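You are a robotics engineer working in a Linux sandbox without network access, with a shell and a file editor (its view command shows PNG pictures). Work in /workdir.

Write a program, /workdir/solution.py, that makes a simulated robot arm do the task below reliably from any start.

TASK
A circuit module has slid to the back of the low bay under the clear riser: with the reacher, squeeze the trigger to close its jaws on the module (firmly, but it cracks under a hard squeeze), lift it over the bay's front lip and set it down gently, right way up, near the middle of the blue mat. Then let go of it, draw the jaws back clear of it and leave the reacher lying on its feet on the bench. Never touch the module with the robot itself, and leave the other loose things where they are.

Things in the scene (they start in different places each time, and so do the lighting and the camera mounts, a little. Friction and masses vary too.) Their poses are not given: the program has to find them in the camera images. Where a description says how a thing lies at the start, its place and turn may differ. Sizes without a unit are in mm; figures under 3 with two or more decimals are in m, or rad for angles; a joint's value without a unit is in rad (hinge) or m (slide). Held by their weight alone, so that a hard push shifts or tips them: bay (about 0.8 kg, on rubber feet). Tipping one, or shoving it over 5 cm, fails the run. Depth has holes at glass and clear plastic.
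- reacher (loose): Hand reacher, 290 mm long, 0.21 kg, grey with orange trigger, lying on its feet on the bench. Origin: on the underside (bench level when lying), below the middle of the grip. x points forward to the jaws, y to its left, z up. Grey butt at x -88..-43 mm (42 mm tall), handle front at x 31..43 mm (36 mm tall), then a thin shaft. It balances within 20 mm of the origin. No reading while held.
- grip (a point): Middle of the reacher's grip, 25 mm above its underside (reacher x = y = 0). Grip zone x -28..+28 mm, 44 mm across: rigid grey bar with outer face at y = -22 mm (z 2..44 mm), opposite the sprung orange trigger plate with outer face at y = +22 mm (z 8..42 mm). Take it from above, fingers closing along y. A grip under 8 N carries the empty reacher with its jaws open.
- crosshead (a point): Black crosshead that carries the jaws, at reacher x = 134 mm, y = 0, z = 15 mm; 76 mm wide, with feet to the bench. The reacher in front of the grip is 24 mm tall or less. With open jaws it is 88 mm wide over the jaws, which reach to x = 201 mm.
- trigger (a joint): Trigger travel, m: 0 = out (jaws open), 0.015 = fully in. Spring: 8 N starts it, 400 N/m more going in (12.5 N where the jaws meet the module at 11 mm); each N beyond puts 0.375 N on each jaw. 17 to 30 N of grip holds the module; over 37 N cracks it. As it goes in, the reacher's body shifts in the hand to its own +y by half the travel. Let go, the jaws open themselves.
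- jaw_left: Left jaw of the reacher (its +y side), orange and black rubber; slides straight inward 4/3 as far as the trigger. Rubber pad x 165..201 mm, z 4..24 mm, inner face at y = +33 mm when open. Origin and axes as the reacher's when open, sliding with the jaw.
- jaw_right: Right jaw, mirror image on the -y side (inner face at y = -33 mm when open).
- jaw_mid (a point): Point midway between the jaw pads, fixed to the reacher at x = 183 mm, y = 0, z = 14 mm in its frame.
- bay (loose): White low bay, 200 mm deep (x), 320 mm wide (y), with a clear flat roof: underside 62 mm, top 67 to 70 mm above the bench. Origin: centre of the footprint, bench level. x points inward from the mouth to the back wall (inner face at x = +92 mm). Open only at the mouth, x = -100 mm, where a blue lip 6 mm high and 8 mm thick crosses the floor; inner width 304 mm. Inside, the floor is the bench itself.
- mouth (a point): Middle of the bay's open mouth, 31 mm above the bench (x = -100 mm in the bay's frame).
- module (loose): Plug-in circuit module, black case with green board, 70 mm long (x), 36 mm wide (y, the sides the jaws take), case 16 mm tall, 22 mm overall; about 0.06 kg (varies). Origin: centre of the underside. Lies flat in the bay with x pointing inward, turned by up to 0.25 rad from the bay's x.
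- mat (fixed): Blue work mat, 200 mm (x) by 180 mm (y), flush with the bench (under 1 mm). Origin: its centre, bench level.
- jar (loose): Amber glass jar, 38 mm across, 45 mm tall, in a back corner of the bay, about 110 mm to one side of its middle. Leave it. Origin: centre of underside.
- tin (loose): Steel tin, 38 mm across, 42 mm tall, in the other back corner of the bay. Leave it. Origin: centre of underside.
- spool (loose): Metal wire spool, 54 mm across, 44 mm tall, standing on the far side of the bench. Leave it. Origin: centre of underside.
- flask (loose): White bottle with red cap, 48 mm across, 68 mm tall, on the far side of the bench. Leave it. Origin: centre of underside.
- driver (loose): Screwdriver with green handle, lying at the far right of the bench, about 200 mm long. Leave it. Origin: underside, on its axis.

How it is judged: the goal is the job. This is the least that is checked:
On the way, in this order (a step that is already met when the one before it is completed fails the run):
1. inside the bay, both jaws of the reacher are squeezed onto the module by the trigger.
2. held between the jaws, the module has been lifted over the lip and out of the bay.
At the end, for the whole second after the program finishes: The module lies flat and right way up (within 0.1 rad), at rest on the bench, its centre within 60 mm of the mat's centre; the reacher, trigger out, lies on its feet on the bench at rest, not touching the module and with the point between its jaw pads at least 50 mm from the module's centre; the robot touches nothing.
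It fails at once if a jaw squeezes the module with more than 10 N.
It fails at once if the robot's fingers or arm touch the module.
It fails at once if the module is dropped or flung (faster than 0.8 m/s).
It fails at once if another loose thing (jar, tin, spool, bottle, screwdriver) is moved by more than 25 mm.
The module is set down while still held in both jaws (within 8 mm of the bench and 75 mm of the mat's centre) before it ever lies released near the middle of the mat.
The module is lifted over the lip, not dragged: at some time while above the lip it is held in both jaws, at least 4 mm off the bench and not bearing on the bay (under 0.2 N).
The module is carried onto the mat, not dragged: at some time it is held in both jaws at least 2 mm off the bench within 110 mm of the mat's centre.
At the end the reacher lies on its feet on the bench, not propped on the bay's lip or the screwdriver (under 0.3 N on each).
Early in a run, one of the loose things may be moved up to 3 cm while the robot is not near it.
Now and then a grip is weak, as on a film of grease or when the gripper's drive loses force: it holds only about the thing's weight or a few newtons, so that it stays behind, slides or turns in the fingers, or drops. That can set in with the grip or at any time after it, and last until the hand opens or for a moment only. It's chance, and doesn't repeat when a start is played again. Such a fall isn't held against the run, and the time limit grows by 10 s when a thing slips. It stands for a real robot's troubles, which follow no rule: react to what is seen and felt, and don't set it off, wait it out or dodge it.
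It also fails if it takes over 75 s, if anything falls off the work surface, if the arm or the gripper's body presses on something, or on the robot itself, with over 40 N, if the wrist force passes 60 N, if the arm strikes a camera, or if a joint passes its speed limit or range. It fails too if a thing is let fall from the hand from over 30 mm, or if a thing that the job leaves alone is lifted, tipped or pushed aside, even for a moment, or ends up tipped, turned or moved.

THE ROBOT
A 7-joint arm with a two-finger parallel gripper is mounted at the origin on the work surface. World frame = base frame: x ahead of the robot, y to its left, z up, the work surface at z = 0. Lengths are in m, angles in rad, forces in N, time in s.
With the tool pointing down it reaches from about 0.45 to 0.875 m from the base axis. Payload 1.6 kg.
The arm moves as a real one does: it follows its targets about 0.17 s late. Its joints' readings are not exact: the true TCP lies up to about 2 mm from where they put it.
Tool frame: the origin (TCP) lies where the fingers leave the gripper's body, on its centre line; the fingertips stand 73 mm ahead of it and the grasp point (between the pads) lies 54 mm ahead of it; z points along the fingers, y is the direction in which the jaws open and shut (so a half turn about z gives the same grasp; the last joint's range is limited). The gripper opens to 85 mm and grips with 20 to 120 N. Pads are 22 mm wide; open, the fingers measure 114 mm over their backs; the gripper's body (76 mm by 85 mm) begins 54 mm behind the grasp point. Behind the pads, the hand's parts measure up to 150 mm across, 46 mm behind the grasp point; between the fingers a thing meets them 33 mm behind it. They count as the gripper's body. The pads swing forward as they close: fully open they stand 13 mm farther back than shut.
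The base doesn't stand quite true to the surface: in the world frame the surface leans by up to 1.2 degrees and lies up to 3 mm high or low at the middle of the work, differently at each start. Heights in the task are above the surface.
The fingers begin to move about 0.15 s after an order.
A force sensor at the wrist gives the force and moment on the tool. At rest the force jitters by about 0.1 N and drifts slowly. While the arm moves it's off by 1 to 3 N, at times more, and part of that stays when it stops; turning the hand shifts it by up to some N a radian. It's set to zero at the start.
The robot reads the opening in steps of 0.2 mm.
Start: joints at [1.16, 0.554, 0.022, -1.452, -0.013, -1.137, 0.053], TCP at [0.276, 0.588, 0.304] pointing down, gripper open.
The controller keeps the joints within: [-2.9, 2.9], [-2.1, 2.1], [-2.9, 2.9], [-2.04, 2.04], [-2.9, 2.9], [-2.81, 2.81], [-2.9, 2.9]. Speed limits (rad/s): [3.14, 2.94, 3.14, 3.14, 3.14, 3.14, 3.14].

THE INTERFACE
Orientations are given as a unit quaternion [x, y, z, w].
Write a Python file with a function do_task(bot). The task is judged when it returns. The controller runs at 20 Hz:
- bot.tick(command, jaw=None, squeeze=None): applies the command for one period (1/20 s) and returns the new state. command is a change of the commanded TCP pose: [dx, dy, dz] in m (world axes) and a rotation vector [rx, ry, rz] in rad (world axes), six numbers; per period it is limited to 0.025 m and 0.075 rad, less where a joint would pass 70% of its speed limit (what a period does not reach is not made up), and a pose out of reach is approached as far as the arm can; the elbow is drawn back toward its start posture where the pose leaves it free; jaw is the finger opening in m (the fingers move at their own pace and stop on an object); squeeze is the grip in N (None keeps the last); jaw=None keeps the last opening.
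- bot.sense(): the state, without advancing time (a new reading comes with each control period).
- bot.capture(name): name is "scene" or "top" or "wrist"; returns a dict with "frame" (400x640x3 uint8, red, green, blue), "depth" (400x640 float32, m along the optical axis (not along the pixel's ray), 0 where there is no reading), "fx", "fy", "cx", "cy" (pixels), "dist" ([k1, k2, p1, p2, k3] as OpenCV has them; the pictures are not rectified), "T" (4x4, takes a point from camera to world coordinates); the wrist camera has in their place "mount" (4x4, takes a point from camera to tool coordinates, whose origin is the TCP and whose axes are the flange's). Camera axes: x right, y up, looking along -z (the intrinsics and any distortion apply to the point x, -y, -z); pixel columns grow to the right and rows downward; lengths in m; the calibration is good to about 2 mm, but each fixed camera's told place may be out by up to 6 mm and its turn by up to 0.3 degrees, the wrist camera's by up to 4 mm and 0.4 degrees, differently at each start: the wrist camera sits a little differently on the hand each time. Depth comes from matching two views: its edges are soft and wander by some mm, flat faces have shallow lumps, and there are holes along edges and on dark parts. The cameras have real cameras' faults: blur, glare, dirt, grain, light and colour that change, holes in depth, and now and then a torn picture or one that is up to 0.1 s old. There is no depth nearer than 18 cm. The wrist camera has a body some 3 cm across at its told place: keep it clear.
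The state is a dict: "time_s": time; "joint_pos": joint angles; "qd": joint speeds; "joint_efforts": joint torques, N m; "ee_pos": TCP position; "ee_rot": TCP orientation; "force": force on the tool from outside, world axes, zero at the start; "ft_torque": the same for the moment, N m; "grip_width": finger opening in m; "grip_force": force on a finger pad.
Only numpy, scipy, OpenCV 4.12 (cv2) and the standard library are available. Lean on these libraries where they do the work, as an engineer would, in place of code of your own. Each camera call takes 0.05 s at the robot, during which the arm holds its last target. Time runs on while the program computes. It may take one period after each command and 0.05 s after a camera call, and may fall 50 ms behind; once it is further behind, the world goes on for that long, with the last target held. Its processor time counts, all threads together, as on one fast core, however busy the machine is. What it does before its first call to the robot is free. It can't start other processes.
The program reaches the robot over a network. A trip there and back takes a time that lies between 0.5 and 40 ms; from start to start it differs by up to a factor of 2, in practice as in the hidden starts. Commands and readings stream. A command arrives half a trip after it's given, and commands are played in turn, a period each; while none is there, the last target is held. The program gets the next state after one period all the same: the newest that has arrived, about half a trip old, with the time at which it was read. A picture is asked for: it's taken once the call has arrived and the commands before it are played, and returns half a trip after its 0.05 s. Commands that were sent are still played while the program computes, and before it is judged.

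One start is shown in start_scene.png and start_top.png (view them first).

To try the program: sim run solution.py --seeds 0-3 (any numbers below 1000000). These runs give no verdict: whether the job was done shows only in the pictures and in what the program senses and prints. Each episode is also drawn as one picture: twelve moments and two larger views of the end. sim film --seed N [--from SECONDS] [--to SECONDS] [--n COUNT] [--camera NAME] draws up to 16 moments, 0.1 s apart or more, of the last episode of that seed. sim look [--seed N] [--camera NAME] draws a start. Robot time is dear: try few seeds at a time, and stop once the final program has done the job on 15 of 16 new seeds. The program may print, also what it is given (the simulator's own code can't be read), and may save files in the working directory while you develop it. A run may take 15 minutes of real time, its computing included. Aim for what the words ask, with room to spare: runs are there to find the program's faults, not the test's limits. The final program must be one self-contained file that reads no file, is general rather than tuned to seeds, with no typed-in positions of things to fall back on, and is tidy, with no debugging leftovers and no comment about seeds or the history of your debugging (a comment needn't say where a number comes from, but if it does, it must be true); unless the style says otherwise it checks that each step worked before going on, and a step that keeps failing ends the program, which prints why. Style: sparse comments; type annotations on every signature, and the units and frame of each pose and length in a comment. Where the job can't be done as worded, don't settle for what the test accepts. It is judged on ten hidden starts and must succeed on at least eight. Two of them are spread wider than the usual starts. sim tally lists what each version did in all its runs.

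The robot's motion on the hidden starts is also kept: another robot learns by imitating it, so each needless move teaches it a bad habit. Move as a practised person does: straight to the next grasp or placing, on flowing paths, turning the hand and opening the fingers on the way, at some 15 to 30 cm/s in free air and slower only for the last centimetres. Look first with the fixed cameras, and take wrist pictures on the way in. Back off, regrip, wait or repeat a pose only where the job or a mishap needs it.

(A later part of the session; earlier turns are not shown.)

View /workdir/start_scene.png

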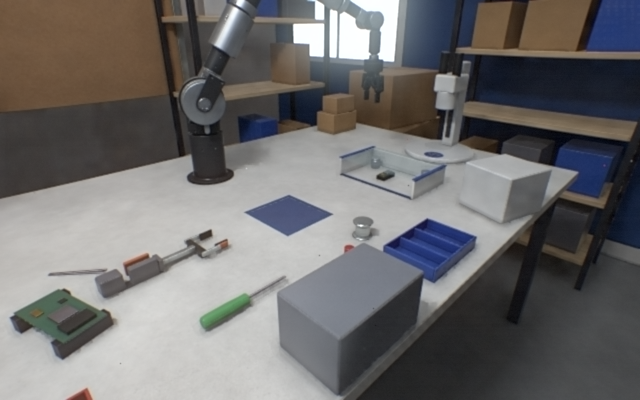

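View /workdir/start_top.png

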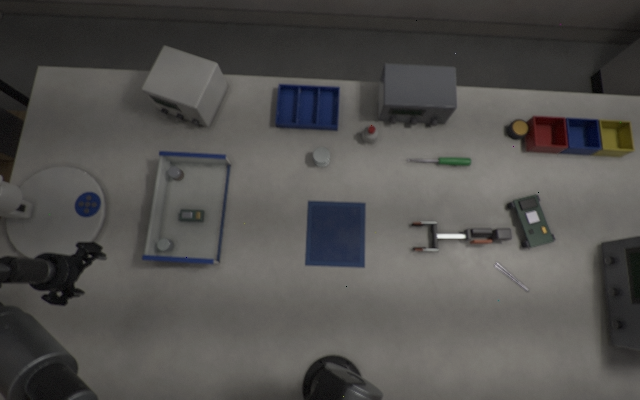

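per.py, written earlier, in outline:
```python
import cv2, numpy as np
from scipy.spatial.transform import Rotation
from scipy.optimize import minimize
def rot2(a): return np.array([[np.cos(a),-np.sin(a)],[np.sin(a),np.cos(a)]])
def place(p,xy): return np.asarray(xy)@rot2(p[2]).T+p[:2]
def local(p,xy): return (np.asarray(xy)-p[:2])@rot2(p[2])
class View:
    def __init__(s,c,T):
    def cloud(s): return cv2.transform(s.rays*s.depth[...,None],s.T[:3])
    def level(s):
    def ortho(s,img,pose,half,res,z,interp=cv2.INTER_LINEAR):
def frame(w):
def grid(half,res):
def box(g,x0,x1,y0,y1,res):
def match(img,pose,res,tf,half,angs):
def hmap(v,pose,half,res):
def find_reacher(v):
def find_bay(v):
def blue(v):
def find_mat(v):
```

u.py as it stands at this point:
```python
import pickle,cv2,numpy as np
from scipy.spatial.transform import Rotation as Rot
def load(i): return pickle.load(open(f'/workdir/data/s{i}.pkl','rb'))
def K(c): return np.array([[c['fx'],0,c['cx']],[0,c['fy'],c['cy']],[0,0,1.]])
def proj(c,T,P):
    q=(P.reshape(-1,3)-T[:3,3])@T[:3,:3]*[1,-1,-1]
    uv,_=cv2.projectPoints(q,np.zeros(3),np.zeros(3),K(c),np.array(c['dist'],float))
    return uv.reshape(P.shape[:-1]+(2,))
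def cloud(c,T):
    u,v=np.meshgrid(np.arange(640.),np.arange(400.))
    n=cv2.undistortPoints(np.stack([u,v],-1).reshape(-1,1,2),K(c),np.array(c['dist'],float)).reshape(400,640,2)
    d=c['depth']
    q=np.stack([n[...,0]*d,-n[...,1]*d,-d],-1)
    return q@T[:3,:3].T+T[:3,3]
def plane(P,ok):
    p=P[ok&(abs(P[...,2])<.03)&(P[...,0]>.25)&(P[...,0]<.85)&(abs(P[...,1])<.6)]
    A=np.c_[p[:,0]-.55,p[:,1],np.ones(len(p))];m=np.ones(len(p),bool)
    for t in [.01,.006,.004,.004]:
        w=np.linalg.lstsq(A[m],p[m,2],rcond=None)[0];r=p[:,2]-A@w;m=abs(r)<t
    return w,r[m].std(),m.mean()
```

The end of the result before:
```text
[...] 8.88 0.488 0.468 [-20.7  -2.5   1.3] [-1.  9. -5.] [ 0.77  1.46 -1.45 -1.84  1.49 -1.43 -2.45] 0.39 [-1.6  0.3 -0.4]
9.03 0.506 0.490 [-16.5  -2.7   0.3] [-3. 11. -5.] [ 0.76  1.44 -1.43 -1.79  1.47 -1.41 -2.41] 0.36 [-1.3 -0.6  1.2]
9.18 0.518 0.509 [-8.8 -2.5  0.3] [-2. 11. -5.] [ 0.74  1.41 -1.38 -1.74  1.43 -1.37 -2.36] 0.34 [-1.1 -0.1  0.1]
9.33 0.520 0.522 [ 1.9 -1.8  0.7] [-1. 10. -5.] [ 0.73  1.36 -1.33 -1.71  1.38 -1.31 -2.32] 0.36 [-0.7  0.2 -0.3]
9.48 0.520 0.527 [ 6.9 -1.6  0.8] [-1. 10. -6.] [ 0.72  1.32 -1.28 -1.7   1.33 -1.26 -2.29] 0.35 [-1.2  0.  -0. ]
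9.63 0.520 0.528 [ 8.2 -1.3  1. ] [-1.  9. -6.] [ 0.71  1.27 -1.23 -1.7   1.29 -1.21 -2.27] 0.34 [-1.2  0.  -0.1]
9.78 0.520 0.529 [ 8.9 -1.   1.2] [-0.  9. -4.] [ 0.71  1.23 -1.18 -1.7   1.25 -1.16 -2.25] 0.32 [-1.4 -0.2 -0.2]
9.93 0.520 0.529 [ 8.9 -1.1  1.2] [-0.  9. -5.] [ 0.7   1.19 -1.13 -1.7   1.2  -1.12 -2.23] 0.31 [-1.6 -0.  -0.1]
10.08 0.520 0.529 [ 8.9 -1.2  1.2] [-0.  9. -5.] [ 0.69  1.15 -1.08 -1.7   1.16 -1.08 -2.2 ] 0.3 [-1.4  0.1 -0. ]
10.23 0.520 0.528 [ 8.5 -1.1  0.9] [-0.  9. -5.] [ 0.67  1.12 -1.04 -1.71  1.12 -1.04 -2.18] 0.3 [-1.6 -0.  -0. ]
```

```bash
cd /workdir; cat > v2.py <<'E'
from per import *
import pickle
log,pics,B,_=pickle.load(open('data/ex1.pkl','rb'))
def V(k):
    tag,st,cs,_=pics[k];c=cs['wrist'];T=np.eye(4);T[:3,:3]=Rotation.from_quat(st['ee_rot']).as_matrix();T[:3,3]=st['ee_pos'];return View(c,np.linalg.inv(B)@T@c['mount'])
def gr(im,half,res):
    im=im.copy()
    for k in range(-30,31):
        x=int(round((half[0]+k*.01)/res));y=int(round((half[1]+k*.01)/res));col=(255,255,255) if k%5==0 else (0,255,255)
        if 0<=x<im.shape[1]: im[::3,x]=col
        if 0<=y<im.shape[0]: im[y,::3]=col
    return im[:,:1600]
r=np.array([0.58049949,-0.3239859,1.79]);o=np.array([0.57850463,0.35571899,1.71]);p=np.r_[place(r,[.05,0]),r[2]]
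v=V(0);out=[gr(v.ortho(v.rgb,o,(.08,.03),.0001,.02)[...,::-1]*2,(.08,.03),.0001)]
for k in(1,2):
    v=V(k);h=hmap(v,p,(.16,.05),.001);print([round(float(np.median(h[50+y-1:50+y+2,110+x-2:110+x+3])),4) for x,y in[(-65,0),(0,-14),(0,19),(37,0),(80,0),(134,20),(155,41),(183,37)]])
    out.append(gr(cv2.resize(cv2.applyColorMap(np.clip(h/.05*255,0,255).astype(np.uint8),cv2.COLORMAP_JET),None,fx=5,fy=5,interpolation=0)[2:,2:],(.16,.05),.0002))
cv2.imwrite('pics/a.png',np.vstack(out))
E
python3 v2.py
```

View /workdir/pics/a.png

```text
[0.0, 0.0449, 0.0418, 0.0366, 0.0228, 0.0228, 0.0216, 0.0235]
[0.044, 0.0455, 0.0427, 0.0371, 0.023, 0.0, 0.0, 0.0]
```

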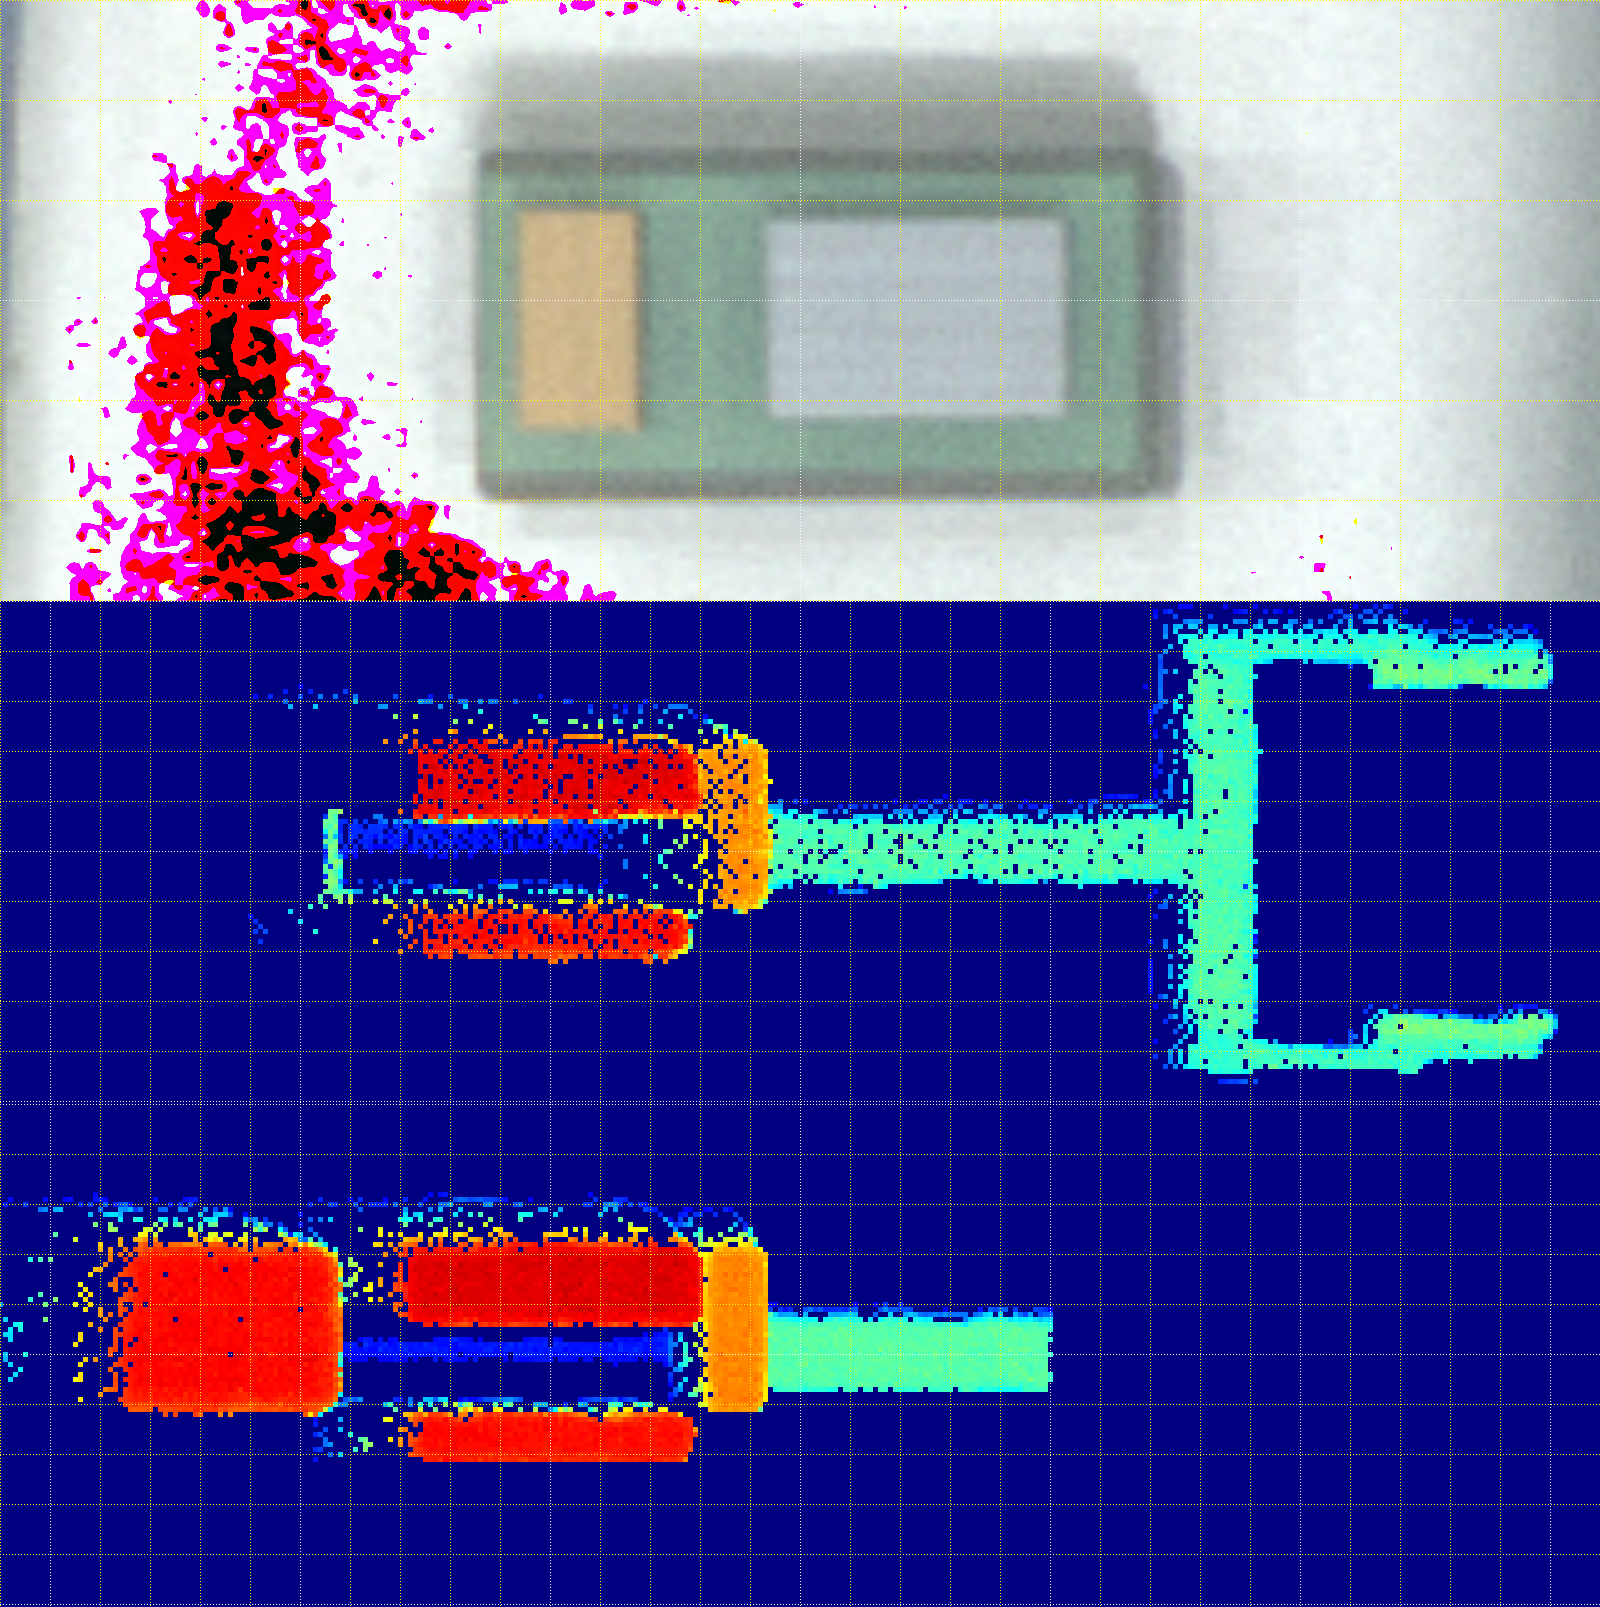

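```bash
cd /workdir; mkdir -p src; cat > src/1.py <<'E'
"""Fetch the circuit module from the low bay with the reacher and set it on the mat.

Units are m, rad, N and s. The bench frame is the world frame tilted and lifted so that the
bench is z = 0. A Pose is [x, y, yaw] (m, m, rad) in the bench frame.
"""
from dataclasses import dataclass
from functools import lru_cache, partial
from typing import Any, Callable, Optional

import cv2
import numpy as np
from numpy.typing import ArrayLike
from scipy.interpolate import BPoly, make_interp_spline
from scipy.optimize import least_squares
from scipy.spatial import cKDTree
from scipy.spatial.transform import Rotation

cv2.setNumThreads(1)

Array = np.ndarray
Pose = np.ndarray

# Blocks [x0, x1, y0, y1, value]: m, in the thing's own frame. The reacher's value is height, m.
REACHER = np.array([[-88, -43, -22, 12, 42], [-30, 30, -22, -6, 44], [-28, 28, 12, 22, 42],
                    [31, 43, -22, 12, 36], [43, 128, -7, 7, 22], [128, 140, -43, 43, 22],
                    [140, 165, 38, 43, 21], [140, 165, -43, -38, 21],
                    [165, 201, 33, 42, 24], [165, 201, -42, -33, 24]]) / 1000
ROOF = np.array([[-0.1, 0.1, -0.15, 0.15, 1]])
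MAT = np.array([[-0.1, 0.1, -0.09, 0.09, 1]])
CASE, BOARD = [-0.035, 0.035, -0.018, 0.018], [-0.033, 0.033, -0.015, 0.015]
PLUG, SHIELD = [-0.029, -0.017, -0.011, 0.011], [-0.004, 0.026, -0.010, 0.010]
MODULE_DARK = np.array([CASE + [1], PLUG + [-0.8], SHIELD + [-0.7]])
MODULE_GREEN = np.array([BOARD + [1], PLUG + [-2.3], SHIELD + [-1]])

WORK = np.array([0.55, 0.0, 0.0])  # Pose: middle of the area in front of the arm
WORK_HALF = (0.30, 0.62)           # its half size, m, bench frame


class Mishap(Exception):
    """A step did not work."""


def rot2(yaw: float) -> Array:
    return np.array([[np.cos(yaw), -np.sin(yaw)], [np.sin(yaw), np.cos(yaw)]])


def wrap(angle: float) -> float:
    return (angle + np.pi) % (2 * np.pi) - np.pi


def to_bench(pose: Pose, xy: ArrayLike) -> Array:
    # xy: m, in the pose's frame -> m, bench frame.
    return np.asarray(xy) @ rot2(pose[2]).T + pose[:2]


def to_local(pose: Pose, xy: ArrayLike) -> Array:
    # xy: m, bench frame -> m, in the pose's frame.
    return (np.asarray(xy) - pose[:2]) @ rot2(pose[2])


def ahead(pose: Pose, distance: float) -> Pose:
    # distance: m along the pose's own x.
    return np.r_[to_bench(pose, [distance, 0.0]), pose[2]]


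def apart(a: Array, b: Array) -> float:
    # Distance along the bench, m.
    return float(np.hypot(*(a[:2] - b[:2])))


# ---------------------------------------------------------------- seeing

@lru_cache
def pixel_rays(intrinsics: tuple[float, ...], dist: tuple[float, ...]) -> Array:
    # Per pixel, the point at 1 m depth: m, camera frame.
    u, v = np.meshgrid(np.arange(-4, 644, 4) + 1.5, np.arange(-4, 404, 4) + 1.5)
    flat = cv2.undistortPoints(np.dstack([u, v]).reshape(-1, 1, 2),
                               np.reshape(intrinsics, (3, 3)), np.array(dist))
    xy = cv2.resize(flat.reshape(*u.shape, 2), None, fx=4, fy=4)[4:-4, 4:-4]
    return np.dstack([xy[..., 0], -xy[..., 1], -np.ones(xy.shape[:2])]).astype(np.float32)


class View:
    """One picture; `place` (4x4, m) takes camera points to the world or bench frame."""

    def __init__(self, shot: dict[str, Any], place: Array) -> None:
        self.rgb, self.depth, self.place = shot["frame"], shot["depth"], np.array(place)
        self.k = np.array([[shot["fx"], 0, shot["cx"]], [0, shot["fy"], shot["cy"]], [0, 0, 1]])
        self.dist = np.array(shot["dist"], float)
        self.rays = pixel_rays(tuple(self.k.ravel()), tuple(self.dist))

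    def cloud(self) -> Array:
        # Per pixel, the point seen: m, in the frame of `place`.
        return cv2.transform(self.rays * self.depth[..., None], self.place[:3])

    def plane(self) -> Optional[Array]:
        # The bench in the frame of `place`: [dz/dx, dz/dy, z at WORK in m].
        p = self.cloud()[::5, ::5][self.depth[::5, ::5] > 0]
        p = p[(abs(p[:, 2]) < 0.035) & (abs(p[:, :2] - WORK[:2]) < WORK_HALF).all(1)]
        if len(p) < 300:
            return None
        rows = np.c_[p[:, :2] - WORK[:2], np.ones(len(p))]
        fit = np.array([0, 0, np.median(p[:, 2])])
        for band in (0.012, 0.007, 0.004, 0.004):  # m
            near = abs(p[:, 2] - rows @ fit) < band
            fit = np.linalg.lstsq(rows[near], p[near, 2], rcond=None)[0]
        return fit

    def rectify(self, image: Array, z: float, pose: Pose, half: Array, cell: float) -> Array:
        # The image as a map at height z (m, bench frame): +-half cells of `cell` m about pose.
        cells = np.zeros((3, 3))
        cells[:2, :2] = rot2(pose[2]) * cell
        cells[:, 2] = np.r_[to_bench(pose, -half * cell), z] - self.place[:3, 3]
        to_camera = np.diag([1, -1, -1]) @ self.place[:3, :3].T @ cells
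        u, v = cv2.initUndistortRectifyMap(self.k, self.dist, np.linalg.inv(to_camera), np.eye(3),
                                           (2 * half + 1).tolist(), cv2.CV_32FC1)
        return cv2.remap(image, u, v, cv2.INTER_LINEAR)


def bench_frame(plane: Array) -> Array:
    # 4x4, m: bench frame -> the frame in which the plane was fitted.
    frame = np.eye(4)
    frame[:3, :3] = Rotation.from_rotvec([plane[1], -plane[0], 0]).as_matrix()
    frame[2, 3] = plane[2] - plane[:2] @ WORK[:2]
    return frame


def draw(blocks: Array, xy: Array, soft: float) -> Array:
    # Sum of the blocks at the points xy (m, the thing's frame), with edges `soft` m wide.
    x, y = np.moveaxis(xy / soft, -1, 0).astype(np.float32, order="C")
    image = np.zeros_like(x)
    for (x0, x1, y0, y1), value in zip((blocks[:, :4] / soft).tolist(), blocks[:, 4].tolist()):
        image += value * (np.minimum(x - x0, x1 - x) + 0.5).clip(0, 1) \
            * (np.minimum(y - y0, y1 - y) + 0.5).clip(0, 1)
    return image


def overlap(blocks: Array, chart: Array, xy: Array, cell: float) -> Array:
    """Dice score of the blocks over a map of [value, known]; unknown cells do not count."""
    rim = 0.016  # m of clear bench expected around the thing
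    window = np.array([[blocks[:, 0].min() - rim, blocks[:, 1].max() + rim,
                        blocks[:, 2].min() - rim, blocks[:, 3].max() + rim, 1]])
    shape = draw(blocks, xy, 2 * cell)
    value, known = cv2.split(chart)
    both = cv2.matchTemplate(value * known, shape, cv2.TM_CCORR)
    seen = cv2.matchTemplate(value * value * known, draw(window, xy, cell), cv2.TM_CCORR)
    expected = cv2.matchTemplate(known, shape * shape, cv2.TM_CCORR)
    return 2 * both / (seen + np.maximum(expected, 0.3 * np.sum(shape * shape)))


def search(chart_of: Callable[[Pose, Array, float], Array],
           score_of: Callable[[Array, Array, float], Array], blocks: Array, guess: Pose,
           shift: ArrayLike, turn: float, cells: tuple[float, ...]) -> tuple[Pose, float]:
    """Coarse-to-fine template search; returns the best Pose and its score."""
    # shift: +-m along the guess's axes; turn: +-rad; cells: map resolutions, m.
    middle = (blocks[:, 0].min() + blocks[:, 1].max()) / 2
    size = np.array([blocks[:, 1].max() - middle, blocks[:, 3].max()]) + 0.016
    pose, best = ahead(guess, middle), -1.0
    for cell in cells:
        step = 1.6 * cell / size.max()
        swept = np.minimum(size + size[::-1] * np.sin(min(turn, np.pi / 2)), np.hypot(*size))
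        half = np.ceil(swept / cell).astype(int)
        slack = np.ceil(np.ones(2) * shift / cell).astype(int)
        chart = chart_of(pose, half + slack, cell)
        xy = np.dstack(np.meshgrid(*(np.arange(-n, n + 1) * cell for n in half)))
        angles = np.arange(-np.ceil(turn / step), np.ceil(turn / step) + 1) * step
        scores = np.array([score_of(chart, xy @ rot2(angle), cell) for angle in angles])
        k, row, column = np.unravel_index(scores.argmax(), scores.shape)
        pose = np.r_[to_bench(pose, ([column, row] - slack) * cell), wrap(pose[2] + angles[k])]
        best, shift, turn = float(scores.max()), 1.5 * cell, step
    return ahead(pose, -middle), best


def height_map(points: Array, pose: Pose, half: Array, cell: float) -> Array:
    # points: m, bench frame. Returns [height in m, known] over +-half cells of `cell` m.
    index = np.rint(to_local(pose, points[:, :2]) / cell).astype(int) + half
    inside = ((index >= 0) & (index <= 2 * half)).all(1)
    columns, rows = 2 * half + 1
    flat = index[inside] @ [1, columns]
    count = np.bincount(flat, minlength=rows * columns)
    total = np.bincount(flat, points[inside, 2].clip(0, 0.08), rows * columns)
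    chart = np.c_[total / np.maximum(count, 1), count > 0]
    return chart.reshape(rows, columns, 2).astype(np.float32)


def find_reacher(view: View, guess: Pose, shift: ArrayLike, turn: float,
                 cells: tuple[float, ...], stride: int) -> Optional[Pose]:
    # shift: +-m along the guess's axes; turn: +-rad; cells: m.
    points = view.cloud()[::stride, ::stride][view.depth[::stride, ::stride] > 0]
    points = points[abs(points[:, 2]) < 0.09]
    pose, score = search(partial(height_map, points), partial(overlap, REACHER), REACHER,
                         guess, shift, turn, cells)
    return pose if score > 0.75 else None


def find_patch(view: View, mask: Array, blocks: Array, z: float, guess: Pose, shift: ArrayLike,
               turn: float, known: Array) -> Optional[Pose]:
    # z: the patch's height, m, bench frame; shift: +-m along the guess's axes; turn: +-rad.
    image = np.dstack([mask, known]).astype(np.float32)
    pose, score = search(partial(view.rectify, image, z), partial(overlap, blocks), blocks,
                         guess, shift, turn, (0.012, 0.005, 0.002))
    return pose if score > 0.75 else None


def find_bay(view: View, guess: Pose, shift: ArrayLike, turn: float) -> Optional[Pose]:
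    """The clear roof is a rectangular hole in the depth."""
    hole = view.depth == 0
    return find_patch(view, hole, ROOF, 0.066, guess, shift, turn,
                      hole | (view.cloud()[..., 2] < 0.1))


def find_mat(view: View, guess: Pose, shift: ArrayLike, turn: float) -> Optional[Pose]:
    red, _, blue = cv2.split(cv2.blur(view.rgb, (3, 3)).astype(np.float32))
    flat = (view.depth > 0) & (abs(view.cloud()[..., 2]) < 0.008)
    tint = (blue - red) / (blue + red + 10)
    tint -= np.percentile(tint[::4, ::4], 30)
    return find_patch(view, flat & (tint > 0.12), MAT, 0.0, guess, shift, turn,
                      flat | (np.ndim(shift) > 0))


def module_features(view: View, pose: Pose, half: Array, cell: float) -> Array:
    """Local darkness and greenness, on a map at the height of the module's board."""
    rgb = view.rectify(cv2.blur(view.rgb, (3, 3)), 0.019, pose, half, cell)
    red, green, _ = cv2.split(np.log(rgb.astype(np.float32) + 8))
    return local_contrast(np.dstack([-red, green - red]), cell)


def local_contrast(image: Array, cell: float) -> Array:
    # cell: m per pixel.
    return image - cv2.GaussianBlur(image, (0, 0), 0.007 / cell)


def module_score(chart: Array, xy: Array, cell: float) -> Array:
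    # xy: m, module frame; cell: m.
    scores = [cv2.matchTemplate(layer, local_contrast(draw(blocks, xy, 0.005), cell),
                                cv2.TM_CCORR_NORMED)
              for layer, blocks in zip(cv2.split(chart), (MODULE_DARK, MODULE_GREEN))]
    return np.mean(scores, axis=0)


def find_module(view: View, guess: Pose, shift: ArrayLike, turn: float) -> Optional[Pose]:
    # shift: +-m along the guess's axes; turn: +-rad.
    pose, score = search(partial(module_features, view), module_score, MODULE_GREEN * 0.8,
                         guess, shift, turn, (0.003, 0.001))
    return pose if score > 0.45 else None


def find_obstacles(view: View, reacher: Pose) -> Array:
    # Points on everything that stands on the bench but the arm and the reacher: m, bench frame.
    cloud = view.cloud()
    z = np.where(view.depth > 0, cloud[..., 2], 0)
    arm = cv2.dilate(np.uint8(z > 0.2), np.ones((13, 13), np.uint8))
    raised = cv2.morphologyEx(np.uint8(z > 0.012), cv2.MORPH_OPEN, np.ones((3, 3), np.uint8))
    xy = cloud[(raised > arm) & (z < 0.12)][:, :2]
    return xy[(abs(to_local(reacher, xy) - [0.056, 0]) > [0.17, 0.065]).any(1)]
E
cat > t1.py <<'E'
exec(open('src/1.py').read())
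import pickle,time
from u import load
np.set_printoptions(precision=3,suppress=True,linewidth=200)
_s=search
def search(*a):
    t=time.process_time();p,s=_s(*a);print(p,'%.2f %dms'%(s,(time.process_time()-t)*1e3),end=' | ');return p,s
def fv(c):
    v=View(c,c['T']);v.place=np.linalg.inv(bench_frame(v.plane()))@v.place;return v
t1=[]
for i in range(16):
    d=load(i);v=fv(d['top']);print(i,end=' ')
    r=find_reacher(v,WORK,WORK_HALF,np.pi,(.012,.004),1);b=find_bay(v,WORK+[0,0,1.57],WORK_HALF[::-1],np.pi/2);m=find_mat(v,WORK,WORK_HALF,np.pi/2);o=find_module(v,b,(.06,.1),.4)
    print('\n     ',end='');find_module(fv(d['top2']),b,(.06,.1),.4);s=fv(d['scene']);find_module(s,b,(.06,.1),.4);find_reacher(s,WORK,WORK_HALF,np.pi,(.012,.004),1);find_module(v,r,(.1,.1),.4);print()
    im=v.rectify(v.rgb,.019,o,np.array([200,130]),.00025);im[130]=255;im[:,200]=255;t1.append(im)
cv2.imwrite('pics/a.png',np.vstack([np.hstack(t1[i:i+4]) for i in range(0,16,4)])[...,::-1])
log,pics,B,_=pickle.load(open('data/ex1.pkl','rb'))
def V(k):
    tag,st,cs,_=pics[k];c=cs['wrist'];T=np.eye(4);T[:3,:3]=Rotation.from_quat(st['ee_rot']).as_matrix();T[:3,3]=st['ee_pos'];return View(c,np.linalg.inv(B)@T@c['mount'])
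find_module(V(0),np.array([.57,.37,1.75]),(.06,.1),.4)
for k in(1,2):find_reacher(V(k),np.array([.558,-.30,1.81]),.05,.3,(.006,.002),2)
E
python3 t1.py
```

View /workdir/pics/a.png

```text
0 [ 0.415 -0.352  1.515] 0.92 58ms | [0.484 0.424 1.368] 0.99 45ms | [ 0.499  0.011 -0.372] 0.93 34ms | [0.452 0.442 1.481] 0.78 14ms | 
     [0.452 0.442 1.481] 0.78 14ms | [0.46  0.397 1.934] 0.25 14ms | [ 0.702 -0.581  0.359] 0.23 51ms | [ 0.403 -0.3    1.515] 0.36 15ms | 
1 [ 0.572 -0.359  1.794] 0.92 54ms | [0.571 0.371 1.753] 0.99 44ms | [0.476 0.013 0.207] 0.99 33ms | [0.574 0.37  1.715] 0.77 14ms | 
     [0.574 0.37  1.715] 0.77 14ms | [0.596 0.332 1.753] 0.31 13ms | [ 0.734 -0.594  0.04 ] 0.68 49ms | [ 0.547 -0.31   1.794] 0.37 14ms | 
2 [ 0.55  -0.284  1.635] 0.92 54ms | [0.52  0.294 1.406] 0.99 44ms | [ 0.518  0.018 -0.124] 0.96 33ms | [0.501 0.303 1.18 ] 0.73 14ms | 
     [0.501 0.303 1.18 ] 0.71 13ms | [0.503 0.264 0.84 ] 0.27 14ms | [ 0.729 -0.584  0.399] 0.70 48ms | [ 0.531 -0.232  1.597] 0.34 13ms | 
3 [ 0.63  -0.342  2.074] 0.93 52ms | [0.432 0.387 1.599] 0.99 43ms | [ 0.508  0.035 -0.4  ] 0.99 31ms | [0.438 0.382 1.41 ] 0.70 14ms | 
     [0.438 0.382 1.41 ] 0.69 13ms | [0.448 0.391 2.165] 0.27 13ms | [ 0.782 -0.529  0.558] 0.74 45ms | [ 0.593 -0.307  2.074] 0.37 14ms | 
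4 [ 0.471 -0.454  1.236] 0.90 55ms | [0.543 0.417 1.387] 0.99 48ms | [0.538 0.002 0.138] 0.98 33ms | [0.552 0.421 1.236] 0.75 14ms | 
     [0.553 0.421 1.236] 0.74 13ms | [0.568 0.397 1.01 ] 0.31 14ms | [ 0.47  -0.45   1.276] 0.82 49ms | [ 0.496 -0.356  1.01 ] 0.28 14ms | 
5 [ 0.535 -0.428  1.515] 0.93 53ms | [0.457 0.235 1.483] 0.99 41ms | [0.488 0.039 0.041] 0.99 32ms | [0.465 0.227 1.257] 0.80 13ms | 
     [0.465 0.227 1.257] 0.81 14ms | [0.483 0.207 1.03 ] 0.32 15ms | [ 0.723 -0.586  0.359] 0.57 50ms | [ 0.525 -0.378  1.553] 0.32 14ms | 
6 [ 0.545 -0.312  1.675] 0.93 57ms | [0.427 0.396 1.522] 0.99 46ms | [0.452 0.048 0.124] 0.98 34ms | [0.418 0.412 1.446] 0.72 14ms | 
     [0.418 0.412 1.446] 0.73 15ms | [0.453 0.389 2.05 ] 0.26 15ms | [ 0.545 -0.312  1.675] 0.83 50ms | [ 0.523 -0.258  1.675] 0.33 14ms | 
7 [ 0.576 -0.385  1.595] 0.92 56ms | [0.534 0.412 1.454] 0.99 44ms | [ 0.523  0.032 -0.207] 0.98 33ms | [0.502 0.413 1.643] 0.66 14ms | 
     [0.503 0.413 1.605] 0.67 14ms | [0.524 0.381 1.605] 0.24 14ms | [ 0.572 -0.38   1.595] 0.83 51ms | [ 0.563 -0.333  1.595] 0.31 15ms | 
8 [ 0.505 -0.278  1.316] 0.91 56ms | [0.445 0.355 1.686] 0.99 46ms | [0.501 0.03  0.303] 0.97 34ms | [0.451 0.369 1.648] 0.80 14ms | 
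     [0.451 0.369 1.648] 0.80 14ms | [0.476 0.327 1.761] 0.29 14ms | [ 0.506 -0.273  1.276] 0.80 49ms | [ 0.504 -0.222  1.316] 0.34 14ms | 
9 [ 0.561 -0.288  1.635] 0.92 54ms | [0.46  0.356 1.666] 0.99 46ms | [ 0.521  0.013 -0.193] 0.96 35ms | [0.425 0.362 1.893] 0.67 14ms | 
     [0.424 0.361 1.893] 0.72 14ms | [0.436 0.328 2.006] 0.25 14ms | [ 0.553 -0.287  1.675] 0.81 50ms | [ 0.57  -0.235  1.673] 0.33 14ms | 
10 [ 0.575 -0.437  1.356] 0.89 56ms | [0.527 0.314 1.425] 0.99 46ms | [ 0.519 -0.001 -0.234] 0.99 34ms | [0.555 0.312 1.614] 0.76 15ms | 
     [0.555 0.312 1.614] 0.76 14ms | [0.579 0.263 1.991] 0.27 15ms | [ 0.58  -0.43   1.396] 0.81 51ms | [ 0.602 -0.389  1.393] 0.35 14ms | 
11 [ 0.451 -0.395  1.715] 0.91 53ms | [0.495 0.302 1.387] 0.99 45ms | [0.485 0.046 0.372] 0.98 32ms | [0.459 0.302 1.198] 0.80 13ms | 
     [0.459 0.302 1.198] 0.80 14ms | [0.483 0.27  0.934] 0.27 15ms | [ 0.447 -0.395  1.715] 0.80 51ms | [ 0.426 -0.344  1.715] 0.31 15ms | 
12 [ 0.495 -0.438  1.356] 0.90 56ms | [0.519 0.369 1.435] 0.99 46ms | [0.541 0.011 0.138] 0.99 35ms | [0.538 0.365 1.246] 0.68 14ms | 
     [0.539 0.366 1.246] 0.69 14ms | [0.547 0.317 1.926] 0.25 14ms | [ 0.722 -0.582 -0.04 ] 0.33 50ms | [ 0.491 -0.387  1.393] 0.34 14ms | 
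13 [ 0.54  -0.298  1.794] 0.93 57ms | [0.442 0.382 1.474] 0.99 47ms | [ 0.447  0.05  -0.207] 0.98 35ms | [0.404 0.379 1.247] 0.68 15ms | 
     [0.405 0.379 1.209] 0.68 14ms | [0.42  0.354 1.021] 0.26 15ms | [ 0.726 -0.585  0.279] 0.63 50ms | [ 0.514 -0.248  1.794] 0.34 14ms | 
14 [ 0.468 -0.46   1.675] 0.93 54ms | [0.559 0.288 1.715] 0.99 46ms | [ 0.505  0.063 -0.028] 0.98 35ms | [0.552 0.293 1.828] 0.73 15ms | 
     [0.552 0.293 1.828] 0.73 15ms | [0.576 0.248 1.979] 0.34 15ms | [ 0.723 -0.596  0.558] 0.83 51ms | [ 0.45  -0.411  1.675] 0.34 14ms | 
15 [ 0.518 -0.293  1.635] 0.92 56ms | [0.539 0.319 1.387] 0.99 47ms | [ 0.456  0.03  -0.152] 0.96 33ms | [0.565 0.318 1.311] 0.74 14ms | 
     [0.566 0.318 1.311] 0.74 14ms | [0.572 0.277 1.84 ] 0.31 14ms | [ 0.723 -0.59   0.279] 0.71 50ms | [ 0.507 -0.193  1.333] 0.31 14ms | 
[0.577 0.356 1.712] 0.88 15ms | [ 0.588 -0.359  1.79 ] 0.64 40ms | [ 0.589 -0.358  1.81 ] 0.72 41ms |
```

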